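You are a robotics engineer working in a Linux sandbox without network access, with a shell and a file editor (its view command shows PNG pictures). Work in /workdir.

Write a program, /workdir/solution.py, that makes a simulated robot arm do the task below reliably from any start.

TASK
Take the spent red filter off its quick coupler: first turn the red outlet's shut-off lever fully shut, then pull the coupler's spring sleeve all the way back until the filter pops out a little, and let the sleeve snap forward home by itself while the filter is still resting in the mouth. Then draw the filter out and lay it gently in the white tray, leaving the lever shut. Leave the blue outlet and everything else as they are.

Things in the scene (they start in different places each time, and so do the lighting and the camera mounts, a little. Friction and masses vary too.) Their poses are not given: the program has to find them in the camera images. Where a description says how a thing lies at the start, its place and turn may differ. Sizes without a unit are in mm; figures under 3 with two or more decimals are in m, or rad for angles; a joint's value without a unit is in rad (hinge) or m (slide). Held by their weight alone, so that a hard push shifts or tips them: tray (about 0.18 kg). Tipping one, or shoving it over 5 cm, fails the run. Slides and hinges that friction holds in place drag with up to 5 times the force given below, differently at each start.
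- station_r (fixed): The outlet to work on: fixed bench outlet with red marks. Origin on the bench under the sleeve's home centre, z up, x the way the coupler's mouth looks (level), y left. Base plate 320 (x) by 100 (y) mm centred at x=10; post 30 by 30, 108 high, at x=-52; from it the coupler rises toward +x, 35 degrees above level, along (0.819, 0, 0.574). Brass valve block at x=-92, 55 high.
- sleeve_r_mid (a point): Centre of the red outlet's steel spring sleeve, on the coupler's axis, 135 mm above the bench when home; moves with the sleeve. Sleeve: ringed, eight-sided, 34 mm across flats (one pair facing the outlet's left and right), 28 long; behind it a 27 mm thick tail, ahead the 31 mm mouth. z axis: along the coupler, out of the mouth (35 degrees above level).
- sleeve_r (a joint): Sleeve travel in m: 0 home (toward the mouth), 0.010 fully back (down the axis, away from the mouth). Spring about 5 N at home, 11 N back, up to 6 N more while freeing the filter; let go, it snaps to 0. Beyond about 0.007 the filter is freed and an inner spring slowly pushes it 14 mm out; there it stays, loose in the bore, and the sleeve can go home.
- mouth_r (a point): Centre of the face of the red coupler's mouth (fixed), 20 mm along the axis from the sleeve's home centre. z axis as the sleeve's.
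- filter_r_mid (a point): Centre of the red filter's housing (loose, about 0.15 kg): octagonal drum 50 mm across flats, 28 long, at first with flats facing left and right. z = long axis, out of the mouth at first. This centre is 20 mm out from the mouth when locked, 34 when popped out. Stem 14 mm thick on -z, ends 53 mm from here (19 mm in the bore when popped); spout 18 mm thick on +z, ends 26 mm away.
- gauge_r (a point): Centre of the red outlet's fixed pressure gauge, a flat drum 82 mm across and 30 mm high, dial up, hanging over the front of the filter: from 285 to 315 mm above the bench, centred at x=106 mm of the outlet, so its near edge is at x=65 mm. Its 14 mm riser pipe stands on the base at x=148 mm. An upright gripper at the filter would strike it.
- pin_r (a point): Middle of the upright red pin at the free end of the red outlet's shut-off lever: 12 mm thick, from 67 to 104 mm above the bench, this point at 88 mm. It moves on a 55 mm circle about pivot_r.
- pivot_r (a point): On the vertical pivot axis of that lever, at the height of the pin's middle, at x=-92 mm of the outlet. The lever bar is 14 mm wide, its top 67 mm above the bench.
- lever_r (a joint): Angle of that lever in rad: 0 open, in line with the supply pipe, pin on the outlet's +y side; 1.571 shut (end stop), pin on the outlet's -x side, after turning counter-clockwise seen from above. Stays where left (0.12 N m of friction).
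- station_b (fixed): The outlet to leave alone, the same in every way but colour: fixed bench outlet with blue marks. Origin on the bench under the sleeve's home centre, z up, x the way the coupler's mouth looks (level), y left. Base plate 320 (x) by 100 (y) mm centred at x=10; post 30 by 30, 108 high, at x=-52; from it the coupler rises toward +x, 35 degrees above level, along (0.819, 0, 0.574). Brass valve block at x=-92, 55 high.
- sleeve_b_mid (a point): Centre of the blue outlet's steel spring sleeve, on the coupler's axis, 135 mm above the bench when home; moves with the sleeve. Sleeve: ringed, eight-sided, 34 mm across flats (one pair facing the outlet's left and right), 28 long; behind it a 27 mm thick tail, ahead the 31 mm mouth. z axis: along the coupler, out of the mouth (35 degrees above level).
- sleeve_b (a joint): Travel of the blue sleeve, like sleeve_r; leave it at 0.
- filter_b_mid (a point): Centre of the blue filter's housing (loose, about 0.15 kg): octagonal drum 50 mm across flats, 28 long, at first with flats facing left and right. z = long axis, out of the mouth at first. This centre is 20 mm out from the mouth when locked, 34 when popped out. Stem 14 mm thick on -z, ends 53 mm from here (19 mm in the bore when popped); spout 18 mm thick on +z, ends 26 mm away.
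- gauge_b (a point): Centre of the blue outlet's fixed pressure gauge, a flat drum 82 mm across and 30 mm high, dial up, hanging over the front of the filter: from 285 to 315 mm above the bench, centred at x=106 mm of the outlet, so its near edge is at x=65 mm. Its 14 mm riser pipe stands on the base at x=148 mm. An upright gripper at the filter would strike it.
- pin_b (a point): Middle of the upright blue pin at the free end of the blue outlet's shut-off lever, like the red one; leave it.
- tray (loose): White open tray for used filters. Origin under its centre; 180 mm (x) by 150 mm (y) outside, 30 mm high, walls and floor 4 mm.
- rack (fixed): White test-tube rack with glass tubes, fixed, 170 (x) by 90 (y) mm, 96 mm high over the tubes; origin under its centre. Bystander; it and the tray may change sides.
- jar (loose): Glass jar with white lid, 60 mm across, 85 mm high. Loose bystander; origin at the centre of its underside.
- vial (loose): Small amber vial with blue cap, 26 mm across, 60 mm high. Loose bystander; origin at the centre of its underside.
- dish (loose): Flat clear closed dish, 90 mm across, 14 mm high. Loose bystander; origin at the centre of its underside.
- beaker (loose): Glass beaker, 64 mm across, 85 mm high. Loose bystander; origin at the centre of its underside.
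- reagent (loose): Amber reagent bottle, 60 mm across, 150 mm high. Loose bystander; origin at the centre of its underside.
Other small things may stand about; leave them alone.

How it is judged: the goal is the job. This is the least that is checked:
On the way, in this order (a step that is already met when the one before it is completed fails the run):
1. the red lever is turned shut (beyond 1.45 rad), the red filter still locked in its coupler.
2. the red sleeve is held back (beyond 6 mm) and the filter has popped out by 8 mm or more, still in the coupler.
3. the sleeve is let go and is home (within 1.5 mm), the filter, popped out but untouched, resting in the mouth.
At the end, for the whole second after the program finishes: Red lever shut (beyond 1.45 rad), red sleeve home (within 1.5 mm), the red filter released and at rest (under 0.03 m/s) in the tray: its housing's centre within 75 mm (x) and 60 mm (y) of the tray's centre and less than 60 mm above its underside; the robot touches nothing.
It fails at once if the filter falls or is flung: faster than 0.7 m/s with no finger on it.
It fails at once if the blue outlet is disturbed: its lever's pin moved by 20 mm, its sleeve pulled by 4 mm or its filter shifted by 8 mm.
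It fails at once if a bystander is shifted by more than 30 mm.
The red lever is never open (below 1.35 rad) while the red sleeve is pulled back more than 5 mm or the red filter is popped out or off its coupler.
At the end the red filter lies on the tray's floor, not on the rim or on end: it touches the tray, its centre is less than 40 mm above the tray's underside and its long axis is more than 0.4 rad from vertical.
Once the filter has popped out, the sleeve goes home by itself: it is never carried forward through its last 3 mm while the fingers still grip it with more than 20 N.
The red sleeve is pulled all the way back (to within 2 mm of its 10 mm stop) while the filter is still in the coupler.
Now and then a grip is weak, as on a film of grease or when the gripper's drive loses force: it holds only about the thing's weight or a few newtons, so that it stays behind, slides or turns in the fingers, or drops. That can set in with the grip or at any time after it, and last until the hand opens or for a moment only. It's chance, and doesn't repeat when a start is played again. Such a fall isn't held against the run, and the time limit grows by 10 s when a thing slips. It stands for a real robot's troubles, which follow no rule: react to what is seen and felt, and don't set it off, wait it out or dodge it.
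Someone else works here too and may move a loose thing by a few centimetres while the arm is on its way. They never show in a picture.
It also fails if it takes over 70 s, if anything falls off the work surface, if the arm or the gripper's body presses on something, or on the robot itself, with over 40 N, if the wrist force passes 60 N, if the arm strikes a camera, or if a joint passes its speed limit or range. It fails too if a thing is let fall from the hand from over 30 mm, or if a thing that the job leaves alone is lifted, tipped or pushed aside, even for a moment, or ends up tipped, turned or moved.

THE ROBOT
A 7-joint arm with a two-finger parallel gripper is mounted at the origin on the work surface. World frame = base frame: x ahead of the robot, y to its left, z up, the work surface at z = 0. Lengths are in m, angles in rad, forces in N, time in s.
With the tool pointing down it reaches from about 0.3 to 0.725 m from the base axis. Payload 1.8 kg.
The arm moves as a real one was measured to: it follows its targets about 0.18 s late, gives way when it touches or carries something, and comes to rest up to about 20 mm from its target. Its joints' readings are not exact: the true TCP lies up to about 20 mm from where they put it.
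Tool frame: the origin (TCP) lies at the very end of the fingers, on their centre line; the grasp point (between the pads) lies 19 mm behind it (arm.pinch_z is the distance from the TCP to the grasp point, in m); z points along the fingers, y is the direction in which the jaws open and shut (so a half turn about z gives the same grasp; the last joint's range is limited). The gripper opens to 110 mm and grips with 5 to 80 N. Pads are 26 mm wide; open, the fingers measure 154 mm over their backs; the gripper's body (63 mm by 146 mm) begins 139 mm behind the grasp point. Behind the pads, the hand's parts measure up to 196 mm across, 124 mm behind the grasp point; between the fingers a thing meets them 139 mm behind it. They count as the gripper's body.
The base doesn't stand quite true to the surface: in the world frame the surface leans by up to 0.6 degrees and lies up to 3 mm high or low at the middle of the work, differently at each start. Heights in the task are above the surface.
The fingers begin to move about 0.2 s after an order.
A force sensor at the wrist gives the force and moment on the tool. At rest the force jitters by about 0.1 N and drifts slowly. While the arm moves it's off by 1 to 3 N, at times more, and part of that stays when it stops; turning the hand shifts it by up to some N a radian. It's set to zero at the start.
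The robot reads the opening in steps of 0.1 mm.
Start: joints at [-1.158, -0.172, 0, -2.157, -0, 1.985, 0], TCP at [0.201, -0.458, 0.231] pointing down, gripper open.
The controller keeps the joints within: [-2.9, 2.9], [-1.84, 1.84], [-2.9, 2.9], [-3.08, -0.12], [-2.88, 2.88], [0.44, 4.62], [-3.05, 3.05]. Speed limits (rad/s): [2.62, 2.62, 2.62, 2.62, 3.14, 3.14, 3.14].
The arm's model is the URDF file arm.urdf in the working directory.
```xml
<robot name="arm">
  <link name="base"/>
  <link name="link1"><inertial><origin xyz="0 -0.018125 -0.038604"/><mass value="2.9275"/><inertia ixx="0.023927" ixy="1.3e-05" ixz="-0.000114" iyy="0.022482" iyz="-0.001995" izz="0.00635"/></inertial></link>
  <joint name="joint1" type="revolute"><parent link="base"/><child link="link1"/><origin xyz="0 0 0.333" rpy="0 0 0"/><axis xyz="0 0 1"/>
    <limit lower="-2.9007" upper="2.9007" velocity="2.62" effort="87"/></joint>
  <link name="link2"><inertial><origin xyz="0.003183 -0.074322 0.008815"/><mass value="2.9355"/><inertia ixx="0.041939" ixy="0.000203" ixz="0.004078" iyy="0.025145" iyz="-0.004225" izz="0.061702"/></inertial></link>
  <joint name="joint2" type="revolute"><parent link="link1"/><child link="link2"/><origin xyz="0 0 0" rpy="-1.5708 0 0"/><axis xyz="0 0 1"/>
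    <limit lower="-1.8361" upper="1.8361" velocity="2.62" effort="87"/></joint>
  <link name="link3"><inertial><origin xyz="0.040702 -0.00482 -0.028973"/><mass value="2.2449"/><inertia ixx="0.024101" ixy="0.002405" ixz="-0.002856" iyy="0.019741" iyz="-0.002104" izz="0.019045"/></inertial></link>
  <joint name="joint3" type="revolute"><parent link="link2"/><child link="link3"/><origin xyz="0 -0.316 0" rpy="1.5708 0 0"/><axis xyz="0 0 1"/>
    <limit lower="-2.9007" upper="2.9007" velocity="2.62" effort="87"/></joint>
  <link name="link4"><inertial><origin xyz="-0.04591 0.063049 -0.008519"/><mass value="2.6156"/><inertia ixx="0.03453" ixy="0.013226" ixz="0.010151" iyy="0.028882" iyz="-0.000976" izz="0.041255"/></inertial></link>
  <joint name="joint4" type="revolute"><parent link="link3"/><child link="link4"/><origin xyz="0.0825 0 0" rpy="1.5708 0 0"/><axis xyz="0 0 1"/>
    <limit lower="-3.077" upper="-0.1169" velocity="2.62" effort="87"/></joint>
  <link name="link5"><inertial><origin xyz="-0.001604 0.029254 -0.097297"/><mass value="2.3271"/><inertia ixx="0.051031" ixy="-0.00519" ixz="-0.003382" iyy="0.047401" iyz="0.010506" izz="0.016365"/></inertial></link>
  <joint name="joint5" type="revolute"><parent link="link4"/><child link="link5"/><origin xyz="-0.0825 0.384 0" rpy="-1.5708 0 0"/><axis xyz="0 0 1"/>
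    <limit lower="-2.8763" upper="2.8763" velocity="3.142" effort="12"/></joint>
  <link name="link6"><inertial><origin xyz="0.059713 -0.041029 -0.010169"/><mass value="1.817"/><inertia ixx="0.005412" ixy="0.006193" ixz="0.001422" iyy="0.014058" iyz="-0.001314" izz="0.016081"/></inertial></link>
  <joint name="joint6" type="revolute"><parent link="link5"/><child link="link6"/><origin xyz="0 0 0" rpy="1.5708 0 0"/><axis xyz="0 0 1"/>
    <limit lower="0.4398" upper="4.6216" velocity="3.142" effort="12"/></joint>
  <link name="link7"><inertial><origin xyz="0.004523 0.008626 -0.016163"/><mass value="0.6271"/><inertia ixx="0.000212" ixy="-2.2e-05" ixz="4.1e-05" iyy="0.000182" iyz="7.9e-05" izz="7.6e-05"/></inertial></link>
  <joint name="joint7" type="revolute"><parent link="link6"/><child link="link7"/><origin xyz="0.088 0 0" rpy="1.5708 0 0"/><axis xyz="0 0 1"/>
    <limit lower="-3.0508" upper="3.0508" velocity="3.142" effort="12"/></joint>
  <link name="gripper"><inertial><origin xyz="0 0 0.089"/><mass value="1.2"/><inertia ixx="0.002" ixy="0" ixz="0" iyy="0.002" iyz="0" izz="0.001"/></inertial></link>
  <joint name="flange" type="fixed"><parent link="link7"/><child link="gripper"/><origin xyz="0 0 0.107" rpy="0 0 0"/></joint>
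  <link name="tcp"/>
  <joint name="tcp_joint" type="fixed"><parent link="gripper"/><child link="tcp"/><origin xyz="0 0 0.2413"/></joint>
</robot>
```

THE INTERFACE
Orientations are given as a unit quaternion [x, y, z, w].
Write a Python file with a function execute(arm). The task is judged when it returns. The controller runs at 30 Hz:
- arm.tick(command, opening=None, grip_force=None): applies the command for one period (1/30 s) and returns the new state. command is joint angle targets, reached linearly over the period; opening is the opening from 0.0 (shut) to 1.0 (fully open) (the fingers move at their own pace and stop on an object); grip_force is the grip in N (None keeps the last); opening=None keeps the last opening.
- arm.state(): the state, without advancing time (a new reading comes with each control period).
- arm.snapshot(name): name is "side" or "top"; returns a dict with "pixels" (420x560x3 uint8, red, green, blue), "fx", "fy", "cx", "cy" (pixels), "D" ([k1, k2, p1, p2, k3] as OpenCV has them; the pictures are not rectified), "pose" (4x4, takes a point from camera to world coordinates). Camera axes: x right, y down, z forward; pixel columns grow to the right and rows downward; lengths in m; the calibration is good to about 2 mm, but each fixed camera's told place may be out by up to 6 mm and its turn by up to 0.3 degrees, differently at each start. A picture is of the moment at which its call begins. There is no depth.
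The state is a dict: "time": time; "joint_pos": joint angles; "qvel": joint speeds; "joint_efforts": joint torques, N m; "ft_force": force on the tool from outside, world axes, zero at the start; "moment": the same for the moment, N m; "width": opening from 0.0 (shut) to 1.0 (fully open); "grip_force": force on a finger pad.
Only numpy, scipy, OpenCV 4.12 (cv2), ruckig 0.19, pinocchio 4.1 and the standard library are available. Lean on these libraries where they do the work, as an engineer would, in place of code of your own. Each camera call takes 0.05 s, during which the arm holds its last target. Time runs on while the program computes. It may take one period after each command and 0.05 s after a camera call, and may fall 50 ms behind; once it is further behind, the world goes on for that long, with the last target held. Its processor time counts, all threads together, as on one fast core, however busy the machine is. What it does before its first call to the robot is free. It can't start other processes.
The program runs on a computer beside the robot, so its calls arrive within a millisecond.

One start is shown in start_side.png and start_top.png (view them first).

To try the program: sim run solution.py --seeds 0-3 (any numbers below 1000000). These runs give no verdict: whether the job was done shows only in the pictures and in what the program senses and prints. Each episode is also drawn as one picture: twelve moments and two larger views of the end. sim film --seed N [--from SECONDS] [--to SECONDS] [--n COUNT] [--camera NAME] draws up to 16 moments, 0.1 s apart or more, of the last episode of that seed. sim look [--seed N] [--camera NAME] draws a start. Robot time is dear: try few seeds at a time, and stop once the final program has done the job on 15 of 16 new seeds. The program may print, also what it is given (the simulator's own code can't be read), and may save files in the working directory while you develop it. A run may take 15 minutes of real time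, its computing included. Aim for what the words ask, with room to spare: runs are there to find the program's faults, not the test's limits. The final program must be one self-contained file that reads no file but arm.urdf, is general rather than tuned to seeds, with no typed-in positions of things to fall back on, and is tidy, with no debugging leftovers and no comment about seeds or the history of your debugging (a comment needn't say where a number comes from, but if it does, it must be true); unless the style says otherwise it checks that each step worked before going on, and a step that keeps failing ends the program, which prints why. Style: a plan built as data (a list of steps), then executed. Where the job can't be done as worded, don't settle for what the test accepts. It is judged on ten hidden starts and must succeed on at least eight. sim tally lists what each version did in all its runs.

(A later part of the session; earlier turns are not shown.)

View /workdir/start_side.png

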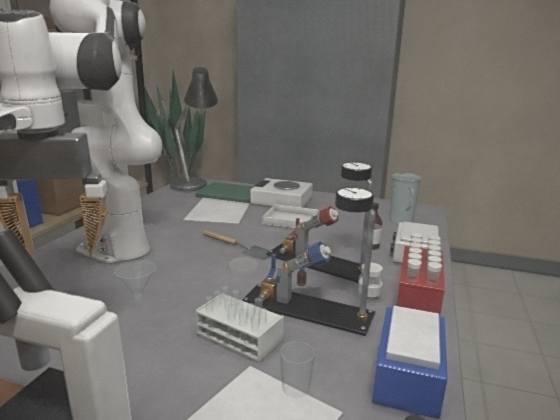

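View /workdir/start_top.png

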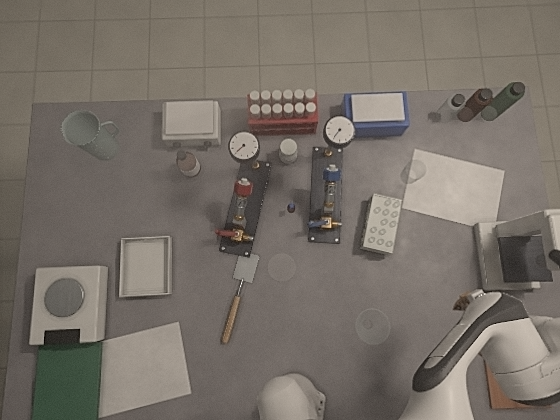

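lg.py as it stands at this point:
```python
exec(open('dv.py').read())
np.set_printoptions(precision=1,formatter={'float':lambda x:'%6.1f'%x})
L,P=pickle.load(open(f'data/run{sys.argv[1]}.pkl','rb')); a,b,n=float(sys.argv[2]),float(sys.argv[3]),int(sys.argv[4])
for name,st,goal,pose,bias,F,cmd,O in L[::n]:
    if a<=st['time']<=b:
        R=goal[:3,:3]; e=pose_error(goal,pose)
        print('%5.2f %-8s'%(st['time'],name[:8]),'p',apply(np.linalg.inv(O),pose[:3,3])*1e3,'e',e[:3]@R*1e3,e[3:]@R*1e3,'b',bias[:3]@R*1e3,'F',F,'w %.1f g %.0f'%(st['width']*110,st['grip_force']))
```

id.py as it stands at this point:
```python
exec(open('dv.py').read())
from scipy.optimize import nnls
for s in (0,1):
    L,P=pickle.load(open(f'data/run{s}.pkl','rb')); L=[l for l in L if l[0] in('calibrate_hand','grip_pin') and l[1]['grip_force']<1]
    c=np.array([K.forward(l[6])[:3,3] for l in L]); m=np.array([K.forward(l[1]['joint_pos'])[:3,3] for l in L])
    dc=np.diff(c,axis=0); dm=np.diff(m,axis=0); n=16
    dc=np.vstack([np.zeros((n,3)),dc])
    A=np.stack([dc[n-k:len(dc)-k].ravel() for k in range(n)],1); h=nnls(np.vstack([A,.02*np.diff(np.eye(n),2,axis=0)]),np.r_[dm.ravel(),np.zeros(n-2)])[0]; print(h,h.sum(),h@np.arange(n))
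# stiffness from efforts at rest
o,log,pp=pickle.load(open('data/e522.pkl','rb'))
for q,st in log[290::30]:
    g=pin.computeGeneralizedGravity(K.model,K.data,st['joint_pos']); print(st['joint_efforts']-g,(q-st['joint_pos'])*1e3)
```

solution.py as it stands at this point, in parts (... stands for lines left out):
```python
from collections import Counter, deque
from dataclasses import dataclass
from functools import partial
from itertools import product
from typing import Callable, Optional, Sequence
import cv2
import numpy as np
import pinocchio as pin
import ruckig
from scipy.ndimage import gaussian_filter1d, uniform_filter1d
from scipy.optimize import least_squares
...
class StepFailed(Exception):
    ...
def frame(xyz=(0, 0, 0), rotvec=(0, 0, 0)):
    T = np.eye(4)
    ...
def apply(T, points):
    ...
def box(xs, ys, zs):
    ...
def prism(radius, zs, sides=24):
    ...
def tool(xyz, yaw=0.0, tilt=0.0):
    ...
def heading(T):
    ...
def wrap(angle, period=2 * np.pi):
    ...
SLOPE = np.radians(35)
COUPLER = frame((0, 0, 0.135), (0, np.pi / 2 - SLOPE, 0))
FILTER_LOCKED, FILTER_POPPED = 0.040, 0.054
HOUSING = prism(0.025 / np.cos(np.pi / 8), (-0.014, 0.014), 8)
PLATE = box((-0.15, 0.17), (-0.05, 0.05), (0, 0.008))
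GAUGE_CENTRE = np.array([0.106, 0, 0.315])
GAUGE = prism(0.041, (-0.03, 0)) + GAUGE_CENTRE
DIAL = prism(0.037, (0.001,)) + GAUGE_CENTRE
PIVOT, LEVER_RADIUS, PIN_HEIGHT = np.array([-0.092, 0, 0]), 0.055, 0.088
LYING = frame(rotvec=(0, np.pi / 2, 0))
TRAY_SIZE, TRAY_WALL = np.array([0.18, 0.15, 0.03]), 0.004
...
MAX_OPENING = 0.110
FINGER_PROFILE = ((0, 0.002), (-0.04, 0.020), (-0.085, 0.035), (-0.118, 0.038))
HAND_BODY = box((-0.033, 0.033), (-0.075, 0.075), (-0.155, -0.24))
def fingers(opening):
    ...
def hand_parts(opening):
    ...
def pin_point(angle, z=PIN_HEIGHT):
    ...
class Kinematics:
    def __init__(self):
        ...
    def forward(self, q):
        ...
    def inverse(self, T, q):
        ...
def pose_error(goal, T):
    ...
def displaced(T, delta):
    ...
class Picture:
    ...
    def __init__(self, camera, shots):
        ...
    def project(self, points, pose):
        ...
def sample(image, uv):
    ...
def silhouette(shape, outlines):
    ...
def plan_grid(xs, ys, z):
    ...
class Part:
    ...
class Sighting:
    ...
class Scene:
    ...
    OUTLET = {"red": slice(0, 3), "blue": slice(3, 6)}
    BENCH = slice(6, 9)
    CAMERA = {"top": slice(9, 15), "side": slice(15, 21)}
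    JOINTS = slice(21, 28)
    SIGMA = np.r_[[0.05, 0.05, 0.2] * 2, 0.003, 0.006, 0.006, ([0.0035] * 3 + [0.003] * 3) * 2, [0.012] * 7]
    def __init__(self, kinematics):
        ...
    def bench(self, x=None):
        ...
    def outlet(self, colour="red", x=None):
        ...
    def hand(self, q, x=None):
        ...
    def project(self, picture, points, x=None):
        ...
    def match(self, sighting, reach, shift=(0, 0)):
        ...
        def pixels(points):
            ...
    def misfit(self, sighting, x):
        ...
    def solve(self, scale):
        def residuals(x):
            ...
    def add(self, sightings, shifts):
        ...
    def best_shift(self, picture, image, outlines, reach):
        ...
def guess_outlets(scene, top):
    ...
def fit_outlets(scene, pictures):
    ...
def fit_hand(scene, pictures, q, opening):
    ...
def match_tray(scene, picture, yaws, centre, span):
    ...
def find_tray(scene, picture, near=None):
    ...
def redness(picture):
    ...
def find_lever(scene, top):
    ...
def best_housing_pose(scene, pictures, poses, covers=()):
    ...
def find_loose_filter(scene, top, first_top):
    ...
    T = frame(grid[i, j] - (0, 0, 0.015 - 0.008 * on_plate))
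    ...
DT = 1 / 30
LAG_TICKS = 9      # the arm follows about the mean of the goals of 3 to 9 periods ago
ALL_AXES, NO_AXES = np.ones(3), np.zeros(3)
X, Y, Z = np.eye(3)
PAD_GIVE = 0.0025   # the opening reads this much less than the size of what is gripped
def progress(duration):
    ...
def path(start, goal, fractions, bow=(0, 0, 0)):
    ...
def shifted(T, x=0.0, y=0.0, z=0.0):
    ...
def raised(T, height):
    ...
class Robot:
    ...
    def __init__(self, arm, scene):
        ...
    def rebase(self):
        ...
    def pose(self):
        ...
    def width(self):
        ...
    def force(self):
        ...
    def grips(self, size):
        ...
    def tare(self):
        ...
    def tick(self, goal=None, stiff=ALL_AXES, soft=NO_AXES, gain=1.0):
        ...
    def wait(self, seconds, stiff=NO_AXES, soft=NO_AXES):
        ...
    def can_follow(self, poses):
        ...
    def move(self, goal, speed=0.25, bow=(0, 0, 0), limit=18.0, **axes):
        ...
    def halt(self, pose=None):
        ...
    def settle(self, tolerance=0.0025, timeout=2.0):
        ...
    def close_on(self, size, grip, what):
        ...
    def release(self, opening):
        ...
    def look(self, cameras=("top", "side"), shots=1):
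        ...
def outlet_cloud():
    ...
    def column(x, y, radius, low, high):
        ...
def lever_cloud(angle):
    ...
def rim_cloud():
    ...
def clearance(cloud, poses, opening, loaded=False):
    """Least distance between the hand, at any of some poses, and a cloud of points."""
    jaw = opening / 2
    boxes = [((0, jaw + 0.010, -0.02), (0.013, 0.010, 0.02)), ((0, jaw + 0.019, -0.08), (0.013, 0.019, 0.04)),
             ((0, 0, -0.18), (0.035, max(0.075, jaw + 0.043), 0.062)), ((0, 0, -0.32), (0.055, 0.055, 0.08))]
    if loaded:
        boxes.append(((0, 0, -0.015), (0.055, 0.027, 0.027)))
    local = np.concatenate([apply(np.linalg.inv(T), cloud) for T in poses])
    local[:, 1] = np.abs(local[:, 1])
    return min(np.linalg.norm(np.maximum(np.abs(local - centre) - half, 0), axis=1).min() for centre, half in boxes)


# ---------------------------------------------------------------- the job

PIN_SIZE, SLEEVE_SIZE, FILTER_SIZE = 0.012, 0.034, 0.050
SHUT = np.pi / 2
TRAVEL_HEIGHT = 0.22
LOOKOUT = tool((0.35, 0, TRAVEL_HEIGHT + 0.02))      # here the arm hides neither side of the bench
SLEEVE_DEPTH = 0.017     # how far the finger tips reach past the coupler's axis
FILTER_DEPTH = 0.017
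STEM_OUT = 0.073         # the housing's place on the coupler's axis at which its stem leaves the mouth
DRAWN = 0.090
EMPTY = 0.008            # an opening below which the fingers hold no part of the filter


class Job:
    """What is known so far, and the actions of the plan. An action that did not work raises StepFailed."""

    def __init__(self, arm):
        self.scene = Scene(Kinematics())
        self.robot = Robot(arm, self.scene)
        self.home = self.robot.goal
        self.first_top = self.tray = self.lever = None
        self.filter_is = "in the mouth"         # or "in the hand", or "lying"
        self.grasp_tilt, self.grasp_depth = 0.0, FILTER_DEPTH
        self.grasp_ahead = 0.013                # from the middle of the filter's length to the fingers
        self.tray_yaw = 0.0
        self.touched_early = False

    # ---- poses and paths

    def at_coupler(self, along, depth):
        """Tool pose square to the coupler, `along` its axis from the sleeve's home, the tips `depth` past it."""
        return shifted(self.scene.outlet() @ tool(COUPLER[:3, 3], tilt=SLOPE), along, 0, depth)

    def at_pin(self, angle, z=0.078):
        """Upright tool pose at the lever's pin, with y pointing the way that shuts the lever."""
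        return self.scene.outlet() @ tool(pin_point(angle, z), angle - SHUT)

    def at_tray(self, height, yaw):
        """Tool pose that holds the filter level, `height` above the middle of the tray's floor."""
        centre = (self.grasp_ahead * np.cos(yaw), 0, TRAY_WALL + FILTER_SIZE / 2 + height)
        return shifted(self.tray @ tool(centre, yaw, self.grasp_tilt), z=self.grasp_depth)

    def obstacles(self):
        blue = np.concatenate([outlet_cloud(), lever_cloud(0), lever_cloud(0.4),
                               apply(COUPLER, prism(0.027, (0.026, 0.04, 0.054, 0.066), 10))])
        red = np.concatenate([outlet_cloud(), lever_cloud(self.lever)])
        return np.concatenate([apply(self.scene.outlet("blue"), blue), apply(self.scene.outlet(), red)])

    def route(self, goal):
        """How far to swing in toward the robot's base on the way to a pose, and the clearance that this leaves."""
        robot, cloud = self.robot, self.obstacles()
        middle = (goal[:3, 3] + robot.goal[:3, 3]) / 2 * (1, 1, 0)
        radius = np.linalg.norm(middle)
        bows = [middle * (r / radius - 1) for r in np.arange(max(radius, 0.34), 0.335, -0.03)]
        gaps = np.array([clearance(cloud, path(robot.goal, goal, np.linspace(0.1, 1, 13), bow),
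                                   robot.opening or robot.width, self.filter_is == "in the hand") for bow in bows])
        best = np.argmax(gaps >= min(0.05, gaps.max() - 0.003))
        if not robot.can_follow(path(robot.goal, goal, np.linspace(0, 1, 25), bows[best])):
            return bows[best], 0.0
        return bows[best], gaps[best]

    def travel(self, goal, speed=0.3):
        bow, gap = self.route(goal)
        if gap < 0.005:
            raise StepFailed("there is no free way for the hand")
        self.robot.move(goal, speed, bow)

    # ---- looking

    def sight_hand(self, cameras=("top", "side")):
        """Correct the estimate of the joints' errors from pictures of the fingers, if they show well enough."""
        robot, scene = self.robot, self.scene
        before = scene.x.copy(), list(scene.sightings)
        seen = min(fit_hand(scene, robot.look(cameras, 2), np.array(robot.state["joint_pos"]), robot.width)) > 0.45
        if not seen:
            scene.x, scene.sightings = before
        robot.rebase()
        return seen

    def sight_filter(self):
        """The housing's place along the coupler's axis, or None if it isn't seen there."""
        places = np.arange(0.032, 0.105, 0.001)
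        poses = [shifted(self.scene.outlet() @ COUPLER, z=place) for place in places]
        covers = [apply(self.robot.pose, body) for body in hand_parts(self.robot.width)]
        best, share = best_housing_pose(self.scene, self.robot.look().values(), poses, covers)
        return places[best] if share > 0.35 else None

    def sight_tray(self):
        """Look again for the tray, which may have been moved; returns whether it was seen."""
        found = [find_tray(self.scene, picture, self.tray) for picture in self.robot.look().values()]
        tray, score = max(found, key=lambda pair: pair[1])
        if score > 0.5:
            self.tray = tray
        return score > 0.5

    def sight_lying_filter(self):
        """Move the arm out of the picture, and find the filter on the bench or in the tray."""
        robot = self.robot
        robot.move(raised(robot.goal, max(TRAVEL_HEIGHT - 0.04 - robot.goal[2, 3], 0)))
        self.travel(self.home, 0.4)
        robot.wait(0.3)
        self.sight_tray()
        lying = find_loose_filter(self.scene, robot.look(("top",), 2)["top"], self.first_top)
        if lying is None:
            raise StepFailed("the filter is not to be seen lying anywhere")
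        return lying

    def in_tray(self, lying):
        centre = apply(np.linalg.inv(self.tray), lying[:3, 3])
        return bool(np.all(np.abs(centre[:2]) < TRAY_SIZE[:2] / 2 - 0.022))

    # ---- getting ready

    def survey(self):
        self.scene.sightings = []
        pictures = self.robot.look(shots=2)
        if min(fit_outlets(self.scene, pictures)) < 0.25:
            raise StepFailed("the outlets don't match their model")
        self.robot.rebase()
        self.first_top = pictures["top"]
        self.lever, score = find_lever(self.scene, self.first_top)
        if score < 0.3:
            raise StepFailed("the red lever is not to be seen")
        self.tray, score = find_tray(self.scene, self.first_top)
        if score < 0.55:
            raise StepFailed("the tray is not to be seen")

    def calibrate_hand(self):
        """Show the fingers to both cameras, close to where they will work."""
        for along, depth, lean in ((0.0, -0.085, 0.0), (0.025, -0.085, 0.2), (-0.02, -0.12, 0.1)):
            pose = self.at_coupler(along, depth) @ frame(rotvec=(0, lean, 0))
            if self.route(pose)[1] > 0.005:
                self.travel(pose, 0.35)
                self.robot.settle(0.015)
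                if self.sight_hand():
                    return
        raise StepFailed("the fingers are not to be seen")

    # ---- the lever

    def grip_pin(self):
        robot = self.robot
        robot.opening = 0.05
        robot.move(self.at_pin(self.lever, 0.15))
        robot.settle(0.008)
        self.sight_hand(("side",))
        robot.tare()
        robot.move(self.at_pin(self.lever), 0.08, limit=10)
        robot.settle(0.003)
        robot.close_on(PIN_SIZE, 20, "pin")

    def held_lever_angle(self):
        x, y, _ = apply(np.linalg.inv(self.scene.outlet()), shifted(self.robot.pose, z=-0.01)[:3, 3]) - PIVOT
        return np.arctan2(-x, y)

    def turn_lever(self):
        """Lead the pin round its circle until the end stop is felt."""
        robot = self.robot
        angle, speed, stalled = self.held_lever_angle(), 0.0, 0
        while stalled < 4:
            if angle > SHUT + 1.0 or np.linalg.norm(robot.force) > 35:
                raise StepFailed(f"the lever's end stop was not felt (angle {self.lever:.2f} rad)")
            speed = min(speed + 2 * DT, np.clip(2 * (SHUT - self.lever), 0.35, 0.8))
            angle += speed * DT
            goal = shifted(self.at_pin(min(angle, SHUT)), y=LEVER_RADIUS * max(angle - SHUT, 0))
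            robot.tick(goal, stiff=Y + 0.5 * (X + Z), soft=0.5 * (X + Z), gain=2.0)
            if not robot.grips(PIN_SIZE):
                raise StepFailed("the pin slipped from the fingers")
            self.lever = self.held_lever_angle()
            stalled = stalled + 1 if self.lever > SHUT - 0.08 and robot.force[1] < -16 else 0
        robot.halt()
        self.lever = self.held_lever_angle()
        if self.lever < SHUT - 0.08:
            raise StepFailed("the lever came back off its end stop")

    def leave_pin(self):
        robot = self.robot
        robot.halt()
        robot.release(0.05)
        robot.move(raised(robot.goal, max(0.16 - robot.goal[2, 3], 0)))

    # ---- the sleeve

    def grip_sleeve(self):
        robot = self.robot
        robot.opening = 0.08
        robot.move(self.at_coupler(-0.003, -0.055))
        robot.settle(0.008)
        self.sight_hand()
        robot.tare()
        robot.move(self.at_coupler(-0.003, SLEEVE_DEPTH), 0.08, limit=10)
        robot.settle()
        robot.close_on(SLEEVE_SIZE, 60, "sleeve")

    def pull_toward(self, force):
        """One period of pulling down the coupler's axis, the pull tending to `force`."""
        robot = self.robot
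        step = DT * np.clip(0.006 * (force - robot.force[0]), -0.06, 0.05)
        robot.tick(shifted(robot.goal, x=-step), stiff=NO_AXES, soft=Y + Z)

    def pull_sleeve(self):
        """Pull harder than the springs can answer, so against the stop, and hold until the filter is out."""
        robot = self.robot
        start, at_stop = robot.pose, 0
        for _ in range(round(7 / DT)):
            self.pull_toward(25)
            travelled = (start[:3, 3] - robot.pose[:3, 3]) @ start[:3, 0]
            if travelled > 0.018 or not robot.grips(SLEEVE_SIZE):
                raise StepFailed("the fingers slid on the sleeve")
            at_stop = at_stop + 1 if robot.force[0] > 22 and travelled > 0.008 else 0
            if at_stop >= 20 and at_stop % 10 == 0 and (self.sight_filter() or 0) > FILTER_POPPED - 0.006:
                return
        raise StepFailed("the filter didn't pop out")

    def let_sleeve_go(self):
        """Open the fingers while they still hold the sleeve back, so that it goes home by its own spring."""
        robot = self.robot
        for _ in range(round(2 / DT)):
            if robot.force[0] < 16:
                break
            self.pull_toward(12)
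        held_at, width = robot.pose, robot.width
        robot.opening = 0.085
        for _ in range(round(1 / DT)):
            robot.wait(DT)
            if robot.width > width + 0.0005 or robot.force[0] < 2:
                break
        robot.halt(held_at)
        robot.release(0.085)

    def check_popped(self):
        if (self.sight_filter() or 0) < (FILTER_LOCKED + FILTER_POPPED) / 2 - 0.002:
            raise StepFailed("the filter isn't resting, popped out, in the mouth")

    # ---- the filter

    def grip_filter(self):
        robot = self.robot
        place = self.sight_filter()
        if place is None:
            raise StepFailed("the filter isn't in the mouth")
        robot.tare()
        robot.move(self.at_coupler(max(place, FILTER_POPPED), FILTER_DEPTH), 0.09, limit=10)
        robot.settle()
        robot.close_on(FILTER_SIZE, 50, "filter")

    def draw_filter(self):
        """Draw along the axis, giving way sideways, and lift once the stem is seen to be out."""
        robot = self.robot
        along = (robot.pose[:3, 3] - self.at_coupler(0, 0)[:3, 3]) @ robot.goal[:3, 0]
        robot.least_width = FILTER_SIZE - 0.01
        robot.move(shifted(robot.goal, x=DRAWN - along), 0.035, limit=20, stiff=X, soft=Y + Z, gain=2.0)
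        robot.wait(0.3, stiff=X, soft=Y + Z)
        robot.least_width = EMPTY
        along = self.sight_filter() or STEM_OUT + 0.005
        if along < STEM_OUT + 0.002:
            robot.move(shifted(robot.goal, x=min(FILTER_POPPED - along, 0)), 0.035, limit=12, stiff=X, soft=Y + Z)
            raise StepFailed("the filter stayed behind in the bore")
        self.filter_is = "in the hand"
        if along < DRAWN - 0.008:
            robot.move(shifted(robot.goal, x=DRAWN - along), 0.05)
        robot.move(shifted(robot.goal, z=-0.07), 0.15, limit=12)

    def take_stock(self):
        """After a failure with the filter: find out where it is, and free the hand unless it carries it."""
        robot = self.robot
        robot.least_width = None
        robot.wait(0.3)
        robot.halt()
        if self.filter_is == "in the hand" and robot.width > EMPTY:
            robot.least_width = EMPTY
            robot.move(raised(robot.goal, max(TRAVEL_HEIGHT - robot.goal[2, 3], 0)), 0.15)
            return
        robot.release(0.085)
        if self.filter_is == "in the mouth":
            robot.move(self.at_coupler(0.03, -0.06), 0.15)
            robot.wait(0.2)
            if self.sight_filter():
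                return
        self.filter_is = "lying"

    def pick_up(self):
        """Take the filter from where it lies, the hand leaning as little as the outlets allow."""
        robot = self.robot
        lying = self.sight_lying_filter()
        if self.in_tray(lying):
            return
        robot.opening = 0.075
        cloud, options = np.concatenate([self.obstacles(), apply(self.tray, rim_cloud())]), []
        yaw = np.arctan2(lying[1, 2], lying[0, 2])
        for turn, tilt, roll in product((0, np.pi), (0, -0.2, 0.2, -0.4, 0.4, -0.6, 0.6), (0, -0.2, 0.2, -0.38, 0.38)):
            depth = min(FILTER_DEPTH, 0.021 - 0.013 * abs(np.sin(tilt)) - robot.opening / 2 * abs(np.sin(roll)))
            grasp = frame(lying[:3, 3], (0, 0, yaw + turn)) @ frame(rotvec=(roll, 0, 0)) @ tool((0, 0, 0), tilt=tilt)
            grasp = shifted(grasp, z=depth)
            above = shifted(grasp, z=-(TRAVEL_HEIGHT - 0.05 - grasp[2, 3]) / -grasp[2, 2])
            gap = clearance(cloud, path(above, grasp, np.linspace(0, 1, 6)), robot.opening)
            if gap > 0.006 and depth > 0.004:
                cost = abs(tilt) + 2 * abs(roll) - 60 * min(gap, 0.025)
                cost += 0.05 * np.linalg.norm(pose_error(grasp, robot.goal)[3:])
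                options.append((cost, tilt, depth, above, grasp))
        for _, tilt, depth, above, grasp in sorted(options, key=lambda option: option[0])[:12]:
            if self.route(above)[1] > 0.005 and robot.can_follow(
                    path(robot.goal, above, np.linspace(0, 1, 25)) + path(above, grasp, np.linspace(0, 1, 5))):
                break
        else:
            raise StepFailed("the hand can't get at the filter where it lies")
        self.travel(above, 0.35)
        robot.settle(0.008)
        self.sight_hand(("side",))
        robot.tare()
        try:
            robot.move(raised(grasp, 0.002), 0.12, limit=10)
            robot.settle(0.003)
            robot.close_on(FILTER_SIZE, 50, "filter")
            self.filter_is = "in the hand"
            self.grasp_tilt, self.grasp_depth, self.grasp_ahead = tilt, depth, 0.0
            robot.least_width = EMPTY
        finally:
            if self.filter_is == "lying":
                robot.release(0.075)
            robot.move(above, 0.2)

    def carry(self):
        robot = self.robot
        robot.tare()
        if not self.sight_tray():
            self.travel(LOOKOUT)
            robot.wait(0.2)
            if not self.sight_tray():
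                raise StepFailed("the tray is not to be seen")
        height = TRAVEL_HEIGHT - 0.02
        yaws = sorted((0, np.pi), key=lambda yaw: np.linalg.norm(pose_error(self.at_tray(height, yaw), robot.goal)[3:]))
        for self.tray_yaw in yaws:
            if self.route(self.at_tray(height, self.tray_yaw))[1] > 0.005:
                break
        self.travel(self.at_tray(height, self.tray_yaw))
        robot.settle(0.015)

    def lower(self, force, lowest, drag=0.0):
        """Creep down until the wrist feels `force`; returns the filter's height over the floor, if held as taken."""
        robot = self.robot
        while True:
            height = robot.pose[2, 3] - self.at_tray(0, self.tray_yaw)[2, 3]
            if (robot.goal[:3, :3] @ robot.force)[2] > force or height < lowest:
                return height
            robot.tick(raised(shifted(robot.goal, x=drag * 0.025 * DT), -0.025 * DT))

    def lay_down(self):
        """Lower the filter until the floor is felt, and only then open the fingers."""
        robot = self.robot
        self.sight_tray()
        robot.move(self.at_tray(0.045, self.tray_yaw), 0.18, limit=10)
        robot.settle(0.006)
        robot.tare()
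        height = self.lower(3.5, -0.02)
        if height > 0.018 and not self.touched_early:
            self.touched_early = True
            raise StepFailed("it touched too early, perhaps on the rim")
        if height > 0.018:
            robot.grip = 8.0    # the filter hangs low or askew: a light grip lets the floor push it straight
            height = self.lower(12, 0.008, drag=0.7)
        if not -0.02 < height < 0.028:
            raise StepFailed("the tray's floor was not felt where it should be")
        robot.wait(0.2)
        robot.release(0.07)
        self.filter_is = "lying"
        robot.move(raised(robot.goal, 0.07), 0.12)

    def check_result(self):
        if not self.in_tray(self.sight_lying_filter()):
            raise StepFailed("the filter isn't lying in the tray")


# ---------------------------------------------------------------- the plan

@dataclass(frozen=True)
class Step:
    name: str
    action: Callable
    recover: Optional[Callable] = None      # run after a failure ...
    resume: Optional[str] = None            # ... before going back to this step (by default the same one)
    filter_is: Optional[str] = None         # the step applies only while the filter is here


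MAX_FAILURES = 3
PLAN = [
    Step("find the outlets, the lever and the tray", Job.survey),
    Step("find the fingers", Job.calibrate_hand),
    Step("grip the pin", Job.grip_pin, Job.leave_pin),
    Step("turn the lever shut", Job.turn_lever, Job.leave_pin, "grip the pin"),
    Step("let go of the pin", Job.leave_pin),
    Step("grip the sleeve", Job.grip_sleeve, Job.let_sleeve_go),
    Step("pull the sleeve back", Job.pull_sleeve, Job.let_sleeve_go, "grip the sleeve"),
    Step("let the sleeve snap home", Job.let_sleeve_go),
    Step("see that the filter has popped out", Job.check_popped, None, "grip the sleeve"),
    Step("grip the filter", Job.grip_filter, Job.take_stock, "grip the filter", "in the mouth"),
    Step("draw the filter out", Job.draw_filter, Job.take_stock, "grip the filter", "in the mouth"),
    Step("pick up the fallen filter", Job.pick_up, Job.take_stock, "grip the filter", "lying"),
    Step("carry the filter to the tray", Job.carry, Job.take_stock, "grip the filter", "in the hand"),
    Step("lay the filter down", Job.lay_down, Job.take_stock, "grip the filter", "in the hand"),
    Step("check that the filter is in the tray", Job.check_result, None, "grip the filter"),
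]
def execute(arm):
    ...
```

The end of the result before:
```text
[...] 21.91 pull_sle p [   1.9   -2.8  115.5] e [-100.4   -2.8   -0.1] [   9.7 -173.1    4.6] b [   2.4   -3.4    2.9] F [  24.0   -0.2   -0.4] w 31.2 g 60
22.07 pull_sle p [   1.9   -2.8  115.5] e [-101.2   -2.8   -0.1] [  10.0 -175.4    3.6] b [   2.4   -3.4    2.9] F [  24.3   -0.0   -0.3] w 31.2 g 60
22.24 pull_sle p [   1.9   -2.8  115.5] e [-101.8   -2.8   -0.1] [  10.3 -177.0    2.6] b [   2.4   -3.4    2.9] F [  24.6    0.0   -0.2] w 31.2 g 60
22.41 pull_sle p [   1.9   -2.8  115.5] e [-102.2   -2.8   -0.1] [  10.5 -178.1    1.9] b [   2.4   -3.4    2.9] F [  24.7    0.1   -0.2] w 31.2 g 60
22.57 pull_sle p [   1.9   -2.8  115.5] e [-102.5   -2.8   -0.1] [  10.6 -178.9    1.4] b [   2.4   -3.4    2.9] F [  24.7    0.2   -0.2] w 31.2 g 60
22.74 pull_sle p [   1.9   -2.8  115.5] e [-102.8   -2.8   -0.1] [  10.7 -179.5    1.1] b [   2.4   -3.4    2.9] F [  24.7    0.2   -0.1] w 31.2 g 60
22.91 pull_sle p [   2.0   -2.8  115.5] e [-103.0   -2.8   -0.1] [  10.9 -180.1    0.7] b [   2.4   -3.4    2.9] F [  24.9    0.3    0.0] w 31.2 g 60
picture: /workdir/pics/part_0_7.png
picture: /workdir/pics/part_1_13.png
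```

```bash
cd /workdir; cat > lq.py <<'E'
exec(open('dv.py').read())
L,P=pickle.load(open(f'data/run{sys.argv[1]}.pkl','rb')); a,b,n=float(sys.argv[2]),float(sys.argv[3]),int(sys.argv[4])
for name,st,goal,pose,bias,F,cmd,O in L[::n]:
    if a<=st['time']<=b: print('%5.2f %-8s'%(st['time'],name[:8]),cmd,st['joint_pos'])
E
python3 lq.py 7 14 28 8;
```

View /workdir/pics/part_0_7.png

View /workdir/pics/film_27_7.png

```text
14.07 grip_sle [-0.31 -0.38  0.01 -2.61  0.    2.54  0.02] [-0.33 -0.3   0.02 -2.47  0.03  2.29 -0.02]
14.34 grip_sle [-0.31 -0.37  0.01 -2.75 -0.08  2.97  0.09] [-0.33 -0.33  0.02 -2.61  0.    2.67  0.  ]
14.61 grip_sle [-0.33 -0.35  0.01 -2.78 -0.14  3.08  0.16] [-0.33 -0.33  0.02 -2.75 -0.1   3.02  0.1 ]
14.88 grip_sle [-0.33 -0.34  0.01 -2.78 -0.14  3.09  0.16] [-0.33 -0.33  0.02 -2.77 -0.12  3.06  0.13]
15.71 grip_sle [-0.33 -0.33  0.01 -2.77 -0.14  3.1   0.16] [-0.33 -0.33  0.01 -2.77 -0.12  3.07  0.13]
15.97 grip_sle [-0.34 -0.27  0.01 -2.76 -0.17  3.14  0.18] [-0.33 -0.33  0.01 -2.77 -0.12  3.08  0.13]
16.24 grip_sle [-0.37 -0.16  0.01 -2.71 -0.29  3.21  0.28] [-0.34 -0.27  0.01 -2.77 -0.18  3.14  0.18]
16.51 grip_sle [-0.46 -0.05  0.02 -2.63 -0.7   3.25  0.62] [-0.38 -0.16  0.01 -2.72 -0.38  3.2   0.34]
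16.77 grip_sle [-0.48  0.    0.01 -2.57 -0.94  3.26  0.83] [-0.46 -0.05  0.01 -2.63 -0.82  3.24  0.71]
17.04 grip_sle [-0.47 -0.    0.01 -2.58 -0.86  3.26  0.76] [-0.48 -0.    0.01 -2.58 -0.9   3.24  0.79]
17.31 grip_sle [-0.45 -0.01  0.01 -2.59 -0.77  3.26  0.68] [-0.47  0.    0.01 -2.58 -0.85  3.25  0.76]
17.57 grip_sle [-0.44 -0.03  0.01 -2.61 -0.74  3.26  0.65] [-0.46  0.    0.01 -2.58 -0.79  3.25  0.7 ]
17.84 grip_sle [-0.44 -0.04  0.   -2.63 -0.72  3.27  0.62] [-0.45  0.    0.01 -2.59 -0.76  3.25  0.67]
18.11 grip_sle [-0.43 -0.05  0.   -2.64 -0.67  3.27  0.59] [-0.45 -0.    0.01 -2.6  -0.73  3.25  0.64]
18.38 grip_sle [-0.43 -0.06  0.   -2.65 -0.65  3.26  0.57] [-0.44 -0.01  0.01 -2.61 -0.69  3.25  0.61]
18.64 grip_sle [-0.43 -0.06  0.   -2.65 -0.65  3.26  0.56] [-0.44 -0.02  0.01 -2.62 -0.68  3.25  0.6 ]
18.91 grip_sle [-0.43 -0.06  0.   -2.65 -0.65  3.26  0.56] [-0.44 -0.02  0.01 -2.62 -0.68  3.25  0.6 ]
19.18 grip_sle [-0.43 -0.06  0.   -2.65 -0.64  3.26  0.55] [-0.44 -0.03  0.01 -2.62 -0.67  3.26  0.59]
19.44 grip_sle [-0.43 -0.06  0.   -2.65 -0.64  3.26  0.55] [-0.44 -0.03  0.01 -2.62 -0.67  3.26  0.58]
19.71 pull_sle [-0.45 -0.06  0.01 -2.64 -0.75  3.27  0.65] [-0.44 -0.03  0.01 -2.62 -0.67  3.26  0.58]
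19.98 pull_sle [-0.52 -0.03  0.01 -2.58 -1.24  3.28  1.09] [-0.48 -0.02  0.01 -2.6  -0.89  3.26  0.77]
20.24 pull_sle [-0.53  0.01  0.01 -2.48 -1.74  3.28  1.58] [-0.52  0.    0.01 -2.52 -1.39  3.26  1.24]
20.51 pull_sle [-0.49  0.04  0.01 -2.39 -2.22  3.28  2.09] [-0.52  0.03  0.01 -2.42 -1.89  3.26  1.74]
20.77 pull_sle [-0.42  0.06  0.02 -2.35 -2.66  3.26  2.6 ] [-0.48  0.04  0.02 -2.34 -2.35  3.26  2.24]
21.04 pull_sle [-0.38  0.05  0.02 -2.37 -2.84  3.24  2.82] [-0.42  0.04  0.02 -2.31 -2.72  3.23  2.67]
21.31 pull_sle [-0.38  0.03  0.04 -2.41 -2.84  3.22  2.91] [-0.39  0.04  0.02 -2.31 -2.82  3.22  2.81]
21.57 pull_sle [-0.37  0.01  0.04 -2.45 -2.84  3.2   2.98] [-0.39  0.03  0.03 -2.34 -2.83  3.18  2.86]
21.84 pull_sle [-0.36  0.01  0.04 -2.47 -2.84  3.18  3.  ] [-0.39  0.02  0.03 -2.36 -2.84  3.14  2.91]
22.11 pull_sle [-0.35  0.    0.03 -2.49 -2.84  3.17  3.  ] [-0.38  0.01  0.03 -2.37 -2.84  3.12  2.91]
22.38 pull_sle [-0.34 -0.    0.02 -2.49 -2.84  3.16  3.  ] [-0.38  0.01  0.03 -2.38 -2.84  3.11  2.92]
22.64 pull_sle [-0.33 -0.    0.01 -2.5  -2.84  3.16  3.  ] [-0.37  0.01  0.03 -2.39 -2.84  3.1   2.92]
23.07 let_slee [-0.35  0.01  0.03 -2.45 -2.84  3.19  3.  ] [-0.37  0.    0.02 -2.39 -2.84  3.09  2.92]
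23.33 let_slee [-0.46  0.02  0.14 -2.41 -2.84  3.22  3.  ] [-0.38  0.01  0.04 -2.39 -2.84  3.1   2.92]
23.60 let_slee [-0.7   0.03  0.37 -2.4  -2.84  3.23  3.  ] [-0.54  0.01  0.18 -2.37 -2.84  3.13  2.92]
23.87 let_slee [-0.75  0.01  0.39 -2.38 -2.83  3.11  2.9 ] [-0.74  0.03  0.39 -2.39 -2.84  3.17  2.95]
24.13 let_slee [-0.67  0.01  0.32 -2.38 -2.83  3.11  2.91] [-0.73  0.03  0.38 -2.38 -2.84  3.13  2.93]
24.40 let_slee [-0.59  0.01  0.24 -2.38 -2.83  3.11  2.91] [-0.66  0.03  0.31 -2.38 -2.84  3.13  2.92]
24.93 grip_fil [-0.52  0.02  0.16 -2.34 -2.77  3.15  2.83] [-0.58  0.03  0.23 -2.37 -2.84  3.13  2.92]
25.20 grip_fil [-0.55  0.04  0.11 -2.31 -2.38  3.23  2.36] [-0.54  0.03  0.16 -2.34 -2.67  3.16  2.71]
25.47 grip_fil [-0.55  0.03  0.11 -2.37 -1.89  3.23  1.85] [-0.55  0.04  0.11 -2.33 -2.23  3.21  2.21]
25.73 grip_fil [-0.53  0.02  0.12 -2.4  -1.38  3.2   1.35] [-0.55  0.04  0.11 -2.37 -1.74  3.21  1.7 ]
26.00 grip_fil [-0.5   0.02  0.12 -2.41 -0.88  3.15  0.85] [-0.53  0.04  0.12 -2.39 -1.22  3.21  1.2 ]
26.27 grip_fil [-0.47  0.01  0.11 -2.42 -0.38  3.08  0.34] [-0.49  0.04  0.12 -2.39 -0.72  3.15  0.69]
26.53 grip_fil [-0.42 -0.01  0.09 -2.43  0.12  2.99 -0.16] [-0.47  0.04  0.12 -2.4  -0.22  3.08  0.19]
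26.80 grip_fil [-0.36 -0.03  0.04 -2.47  0.14  3.02 -0.16] [-0.43  0.04  0.09 -2.41  0.11  3.03 -0.15]
27.07 grip_fil [-0.33 -0.04  0.02 -2.5   0.07  3.06 -0.07] [-0.37  0.01  0.05 -2.45  0.12  3.03 -0.15]
27.33 grip_fil [-0.33 -0.05  0.01 -2.51 -0.02  3.09  0.03] [-0.35 -0.01  0.04 -2.47  0.06  3.05 -0.07]
27.60 grip_fil [-0.33 -0.04  0.01 -2.52 -0.09  3.12  0.1 ] [-0.34 -0.01  0.03 -2.49 -0.03  3.08  0.02]
27.87 grip_fil [-0.33 -0.04  0.01 -2.52 -0.12  3.13  0.13] [-0.34 -0.01  0.02 -2.5  -0.08  3.11  0.08]
```

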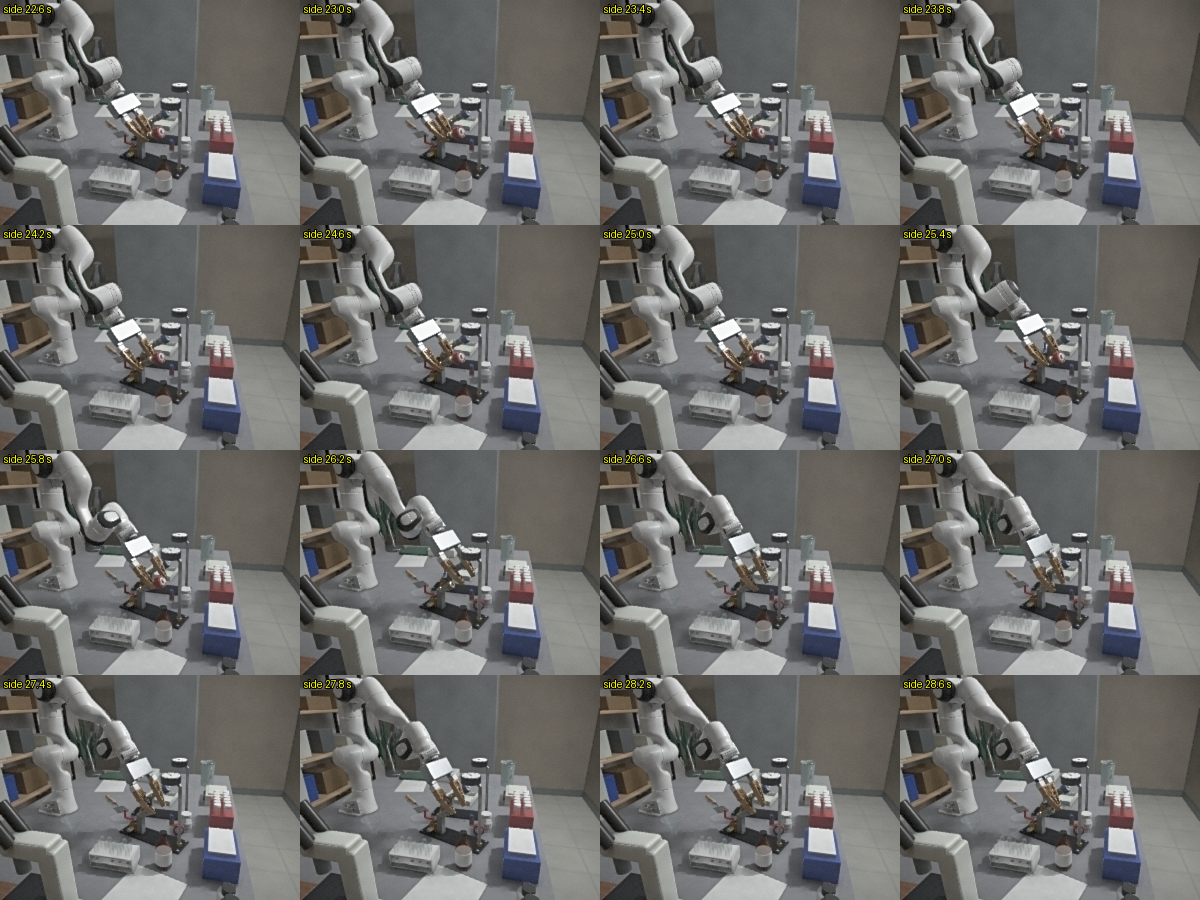

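```text
The path /workdir/pics/film_27_7.png does not exist. Please provide a valid path.
```

```bash
cd /workdir; cat > id2.py <<'E'
exec(open('dv.py').read())
fl=K.model.getFrameId('gripper')
for fr,name in((fl,'flange'),(K.tcp,'tcp')):
  A=[];b=[]
  for s in range(14):
    L,P=pickle.load(open(f'data/run{s}.pkl','rb'))
    for i in range(10,len(L)):
        st=L[i][1]
        if abs(st['qvel']).max()<.02 and abs(L[i][6]-L[i-6][6]).max()<.01:
            q=st['joint_pos']; e=L[i-3][6]-q; g=pin.computeGeneralizedGravity(K.model,K.data,q).copy()
            J=pin.computeFrameJacobian(K.model,K.data,q,fr,pin.LOCAL_WORLD_ALIGNED)
            A.append(np.c_[np.diag(e),J[:3].T@J[:3]@e,J[3:].T@J[3:]@e,J[2]]); b.append(st['joint_efforts']-g)
  A=np.vstack(A);b=np.concatenate(b); x=np.linalg.lstsq(A,b,rcond=None)[0]; print(name,len(b)//7,x,(A@x-b).reshape(-1,7).std(0),b.reshape(-1,7).std(0))
E
python3 id2.py; for s in 0 1 2 3 4 5 6 8 9 10 11 12 13; do python3 - $s <<'E'
exec(open('dv.py').read())
L,P=pickle.load(open(f'data/run{sys.argv[1]}.pkl','rb'))
print(sys.argv[1],*[[l[6] for l in L if l[0]==n][-1] for n in('grip_sleeve','grip_filter') if any(l[0]==n for l in L)])
E
done
```

```text
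flange 3452 [ 39.27  33.65  52.18  25.89  34.46  24.51   9.65 399.05  14.54  -0.08] [0.16 0.17 0.14 0.12 0.03 0.06 0.03] [0.88 3.47 0.69 5.63 0.77 2.01 0.35]
tcp 3452 [ 51.93  53.33  59.01  41.23  34.38  17.08  13.47 171.37   1.38   0.43] [0.37 0.35 0.4  0.33 0.16 0.26 0.11] [0.88 3.47 0.69 5.63 0.77 2.01 0.35]
0 [ 0.44 -0.27  0.   -2.73 -1.18  2.84  1.62] [ 0.4  -0.25  0.   -2.63 -0.97  2.82  1.35]
1 [-0.53 -0.03 -0.   -2.46  1.09  2.75 -1.68] [-0.48 -0.02 -0.   -2.37  0.91  2.72 -1.43]
2 [ 0.36 -0.19  0.   -2.64 -1.11  2.69  1.76] [ 0.3  -0.2   0.   -2.56 -0.95  2.69  1.52]
3 [-0.16 -0.09  0.01 -2.57  1.23  3.05 -1.41] [-0.19 -0.02  0.01 -2.43  0.87  3.   -1.06]
4 [-0.06 -0.16  0.01 -2.64 -1.2   3.08  1.27] [-0.01 -0.09  0.01 -2.52 -0.81  3.01  0.91]
5 [-0.51 -0.01  0.01 -2.52 -1.07  3.16  1.07] [-0.45  0.01  0.01 -2.43 -0.61  3.04  0.67]
6 [ 0.23  0.01 -0.   -2.45  1.07  3.05 -1.23] [ 0.2   0.09 -0.   -2.3   0.73  2.96 -0.9 ]
8 [ 0.06 -0.12  0.01 -2.66 -1.01  3.22  0.93] [ 0.16 -0.1   0.01 -2.58 -0.43  3.12  0.44]
9 [-0.27 -0.08  0.   -2.57  1.09  3.12 -1.18] [-0.33 -0.01  0.   -2.44  0.65  3.03 -0.78]
10 [ 0.18 -0.02  0.   -2.47 -1.15  2.96  1.41] [ 0.18  0.01  0.   -2.37 -0.86  2.89  1.1 ]
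11 [-0.19  0.05  0.   -2.37  1.12  2.84 -1.57] [-0.17  0.08  0.   -2.26  0.9   2.79 -1.3 ]
12 [-0.45 -0.17  0.01 -2.66 -1.28  3.11  1.35] [-0.4  -0.1   0.01 -2.54 -0.85  3.04  0.96]
13 [-0.56 -0.12  0.01 -2.69 -0.88  3.25  0.76]
```

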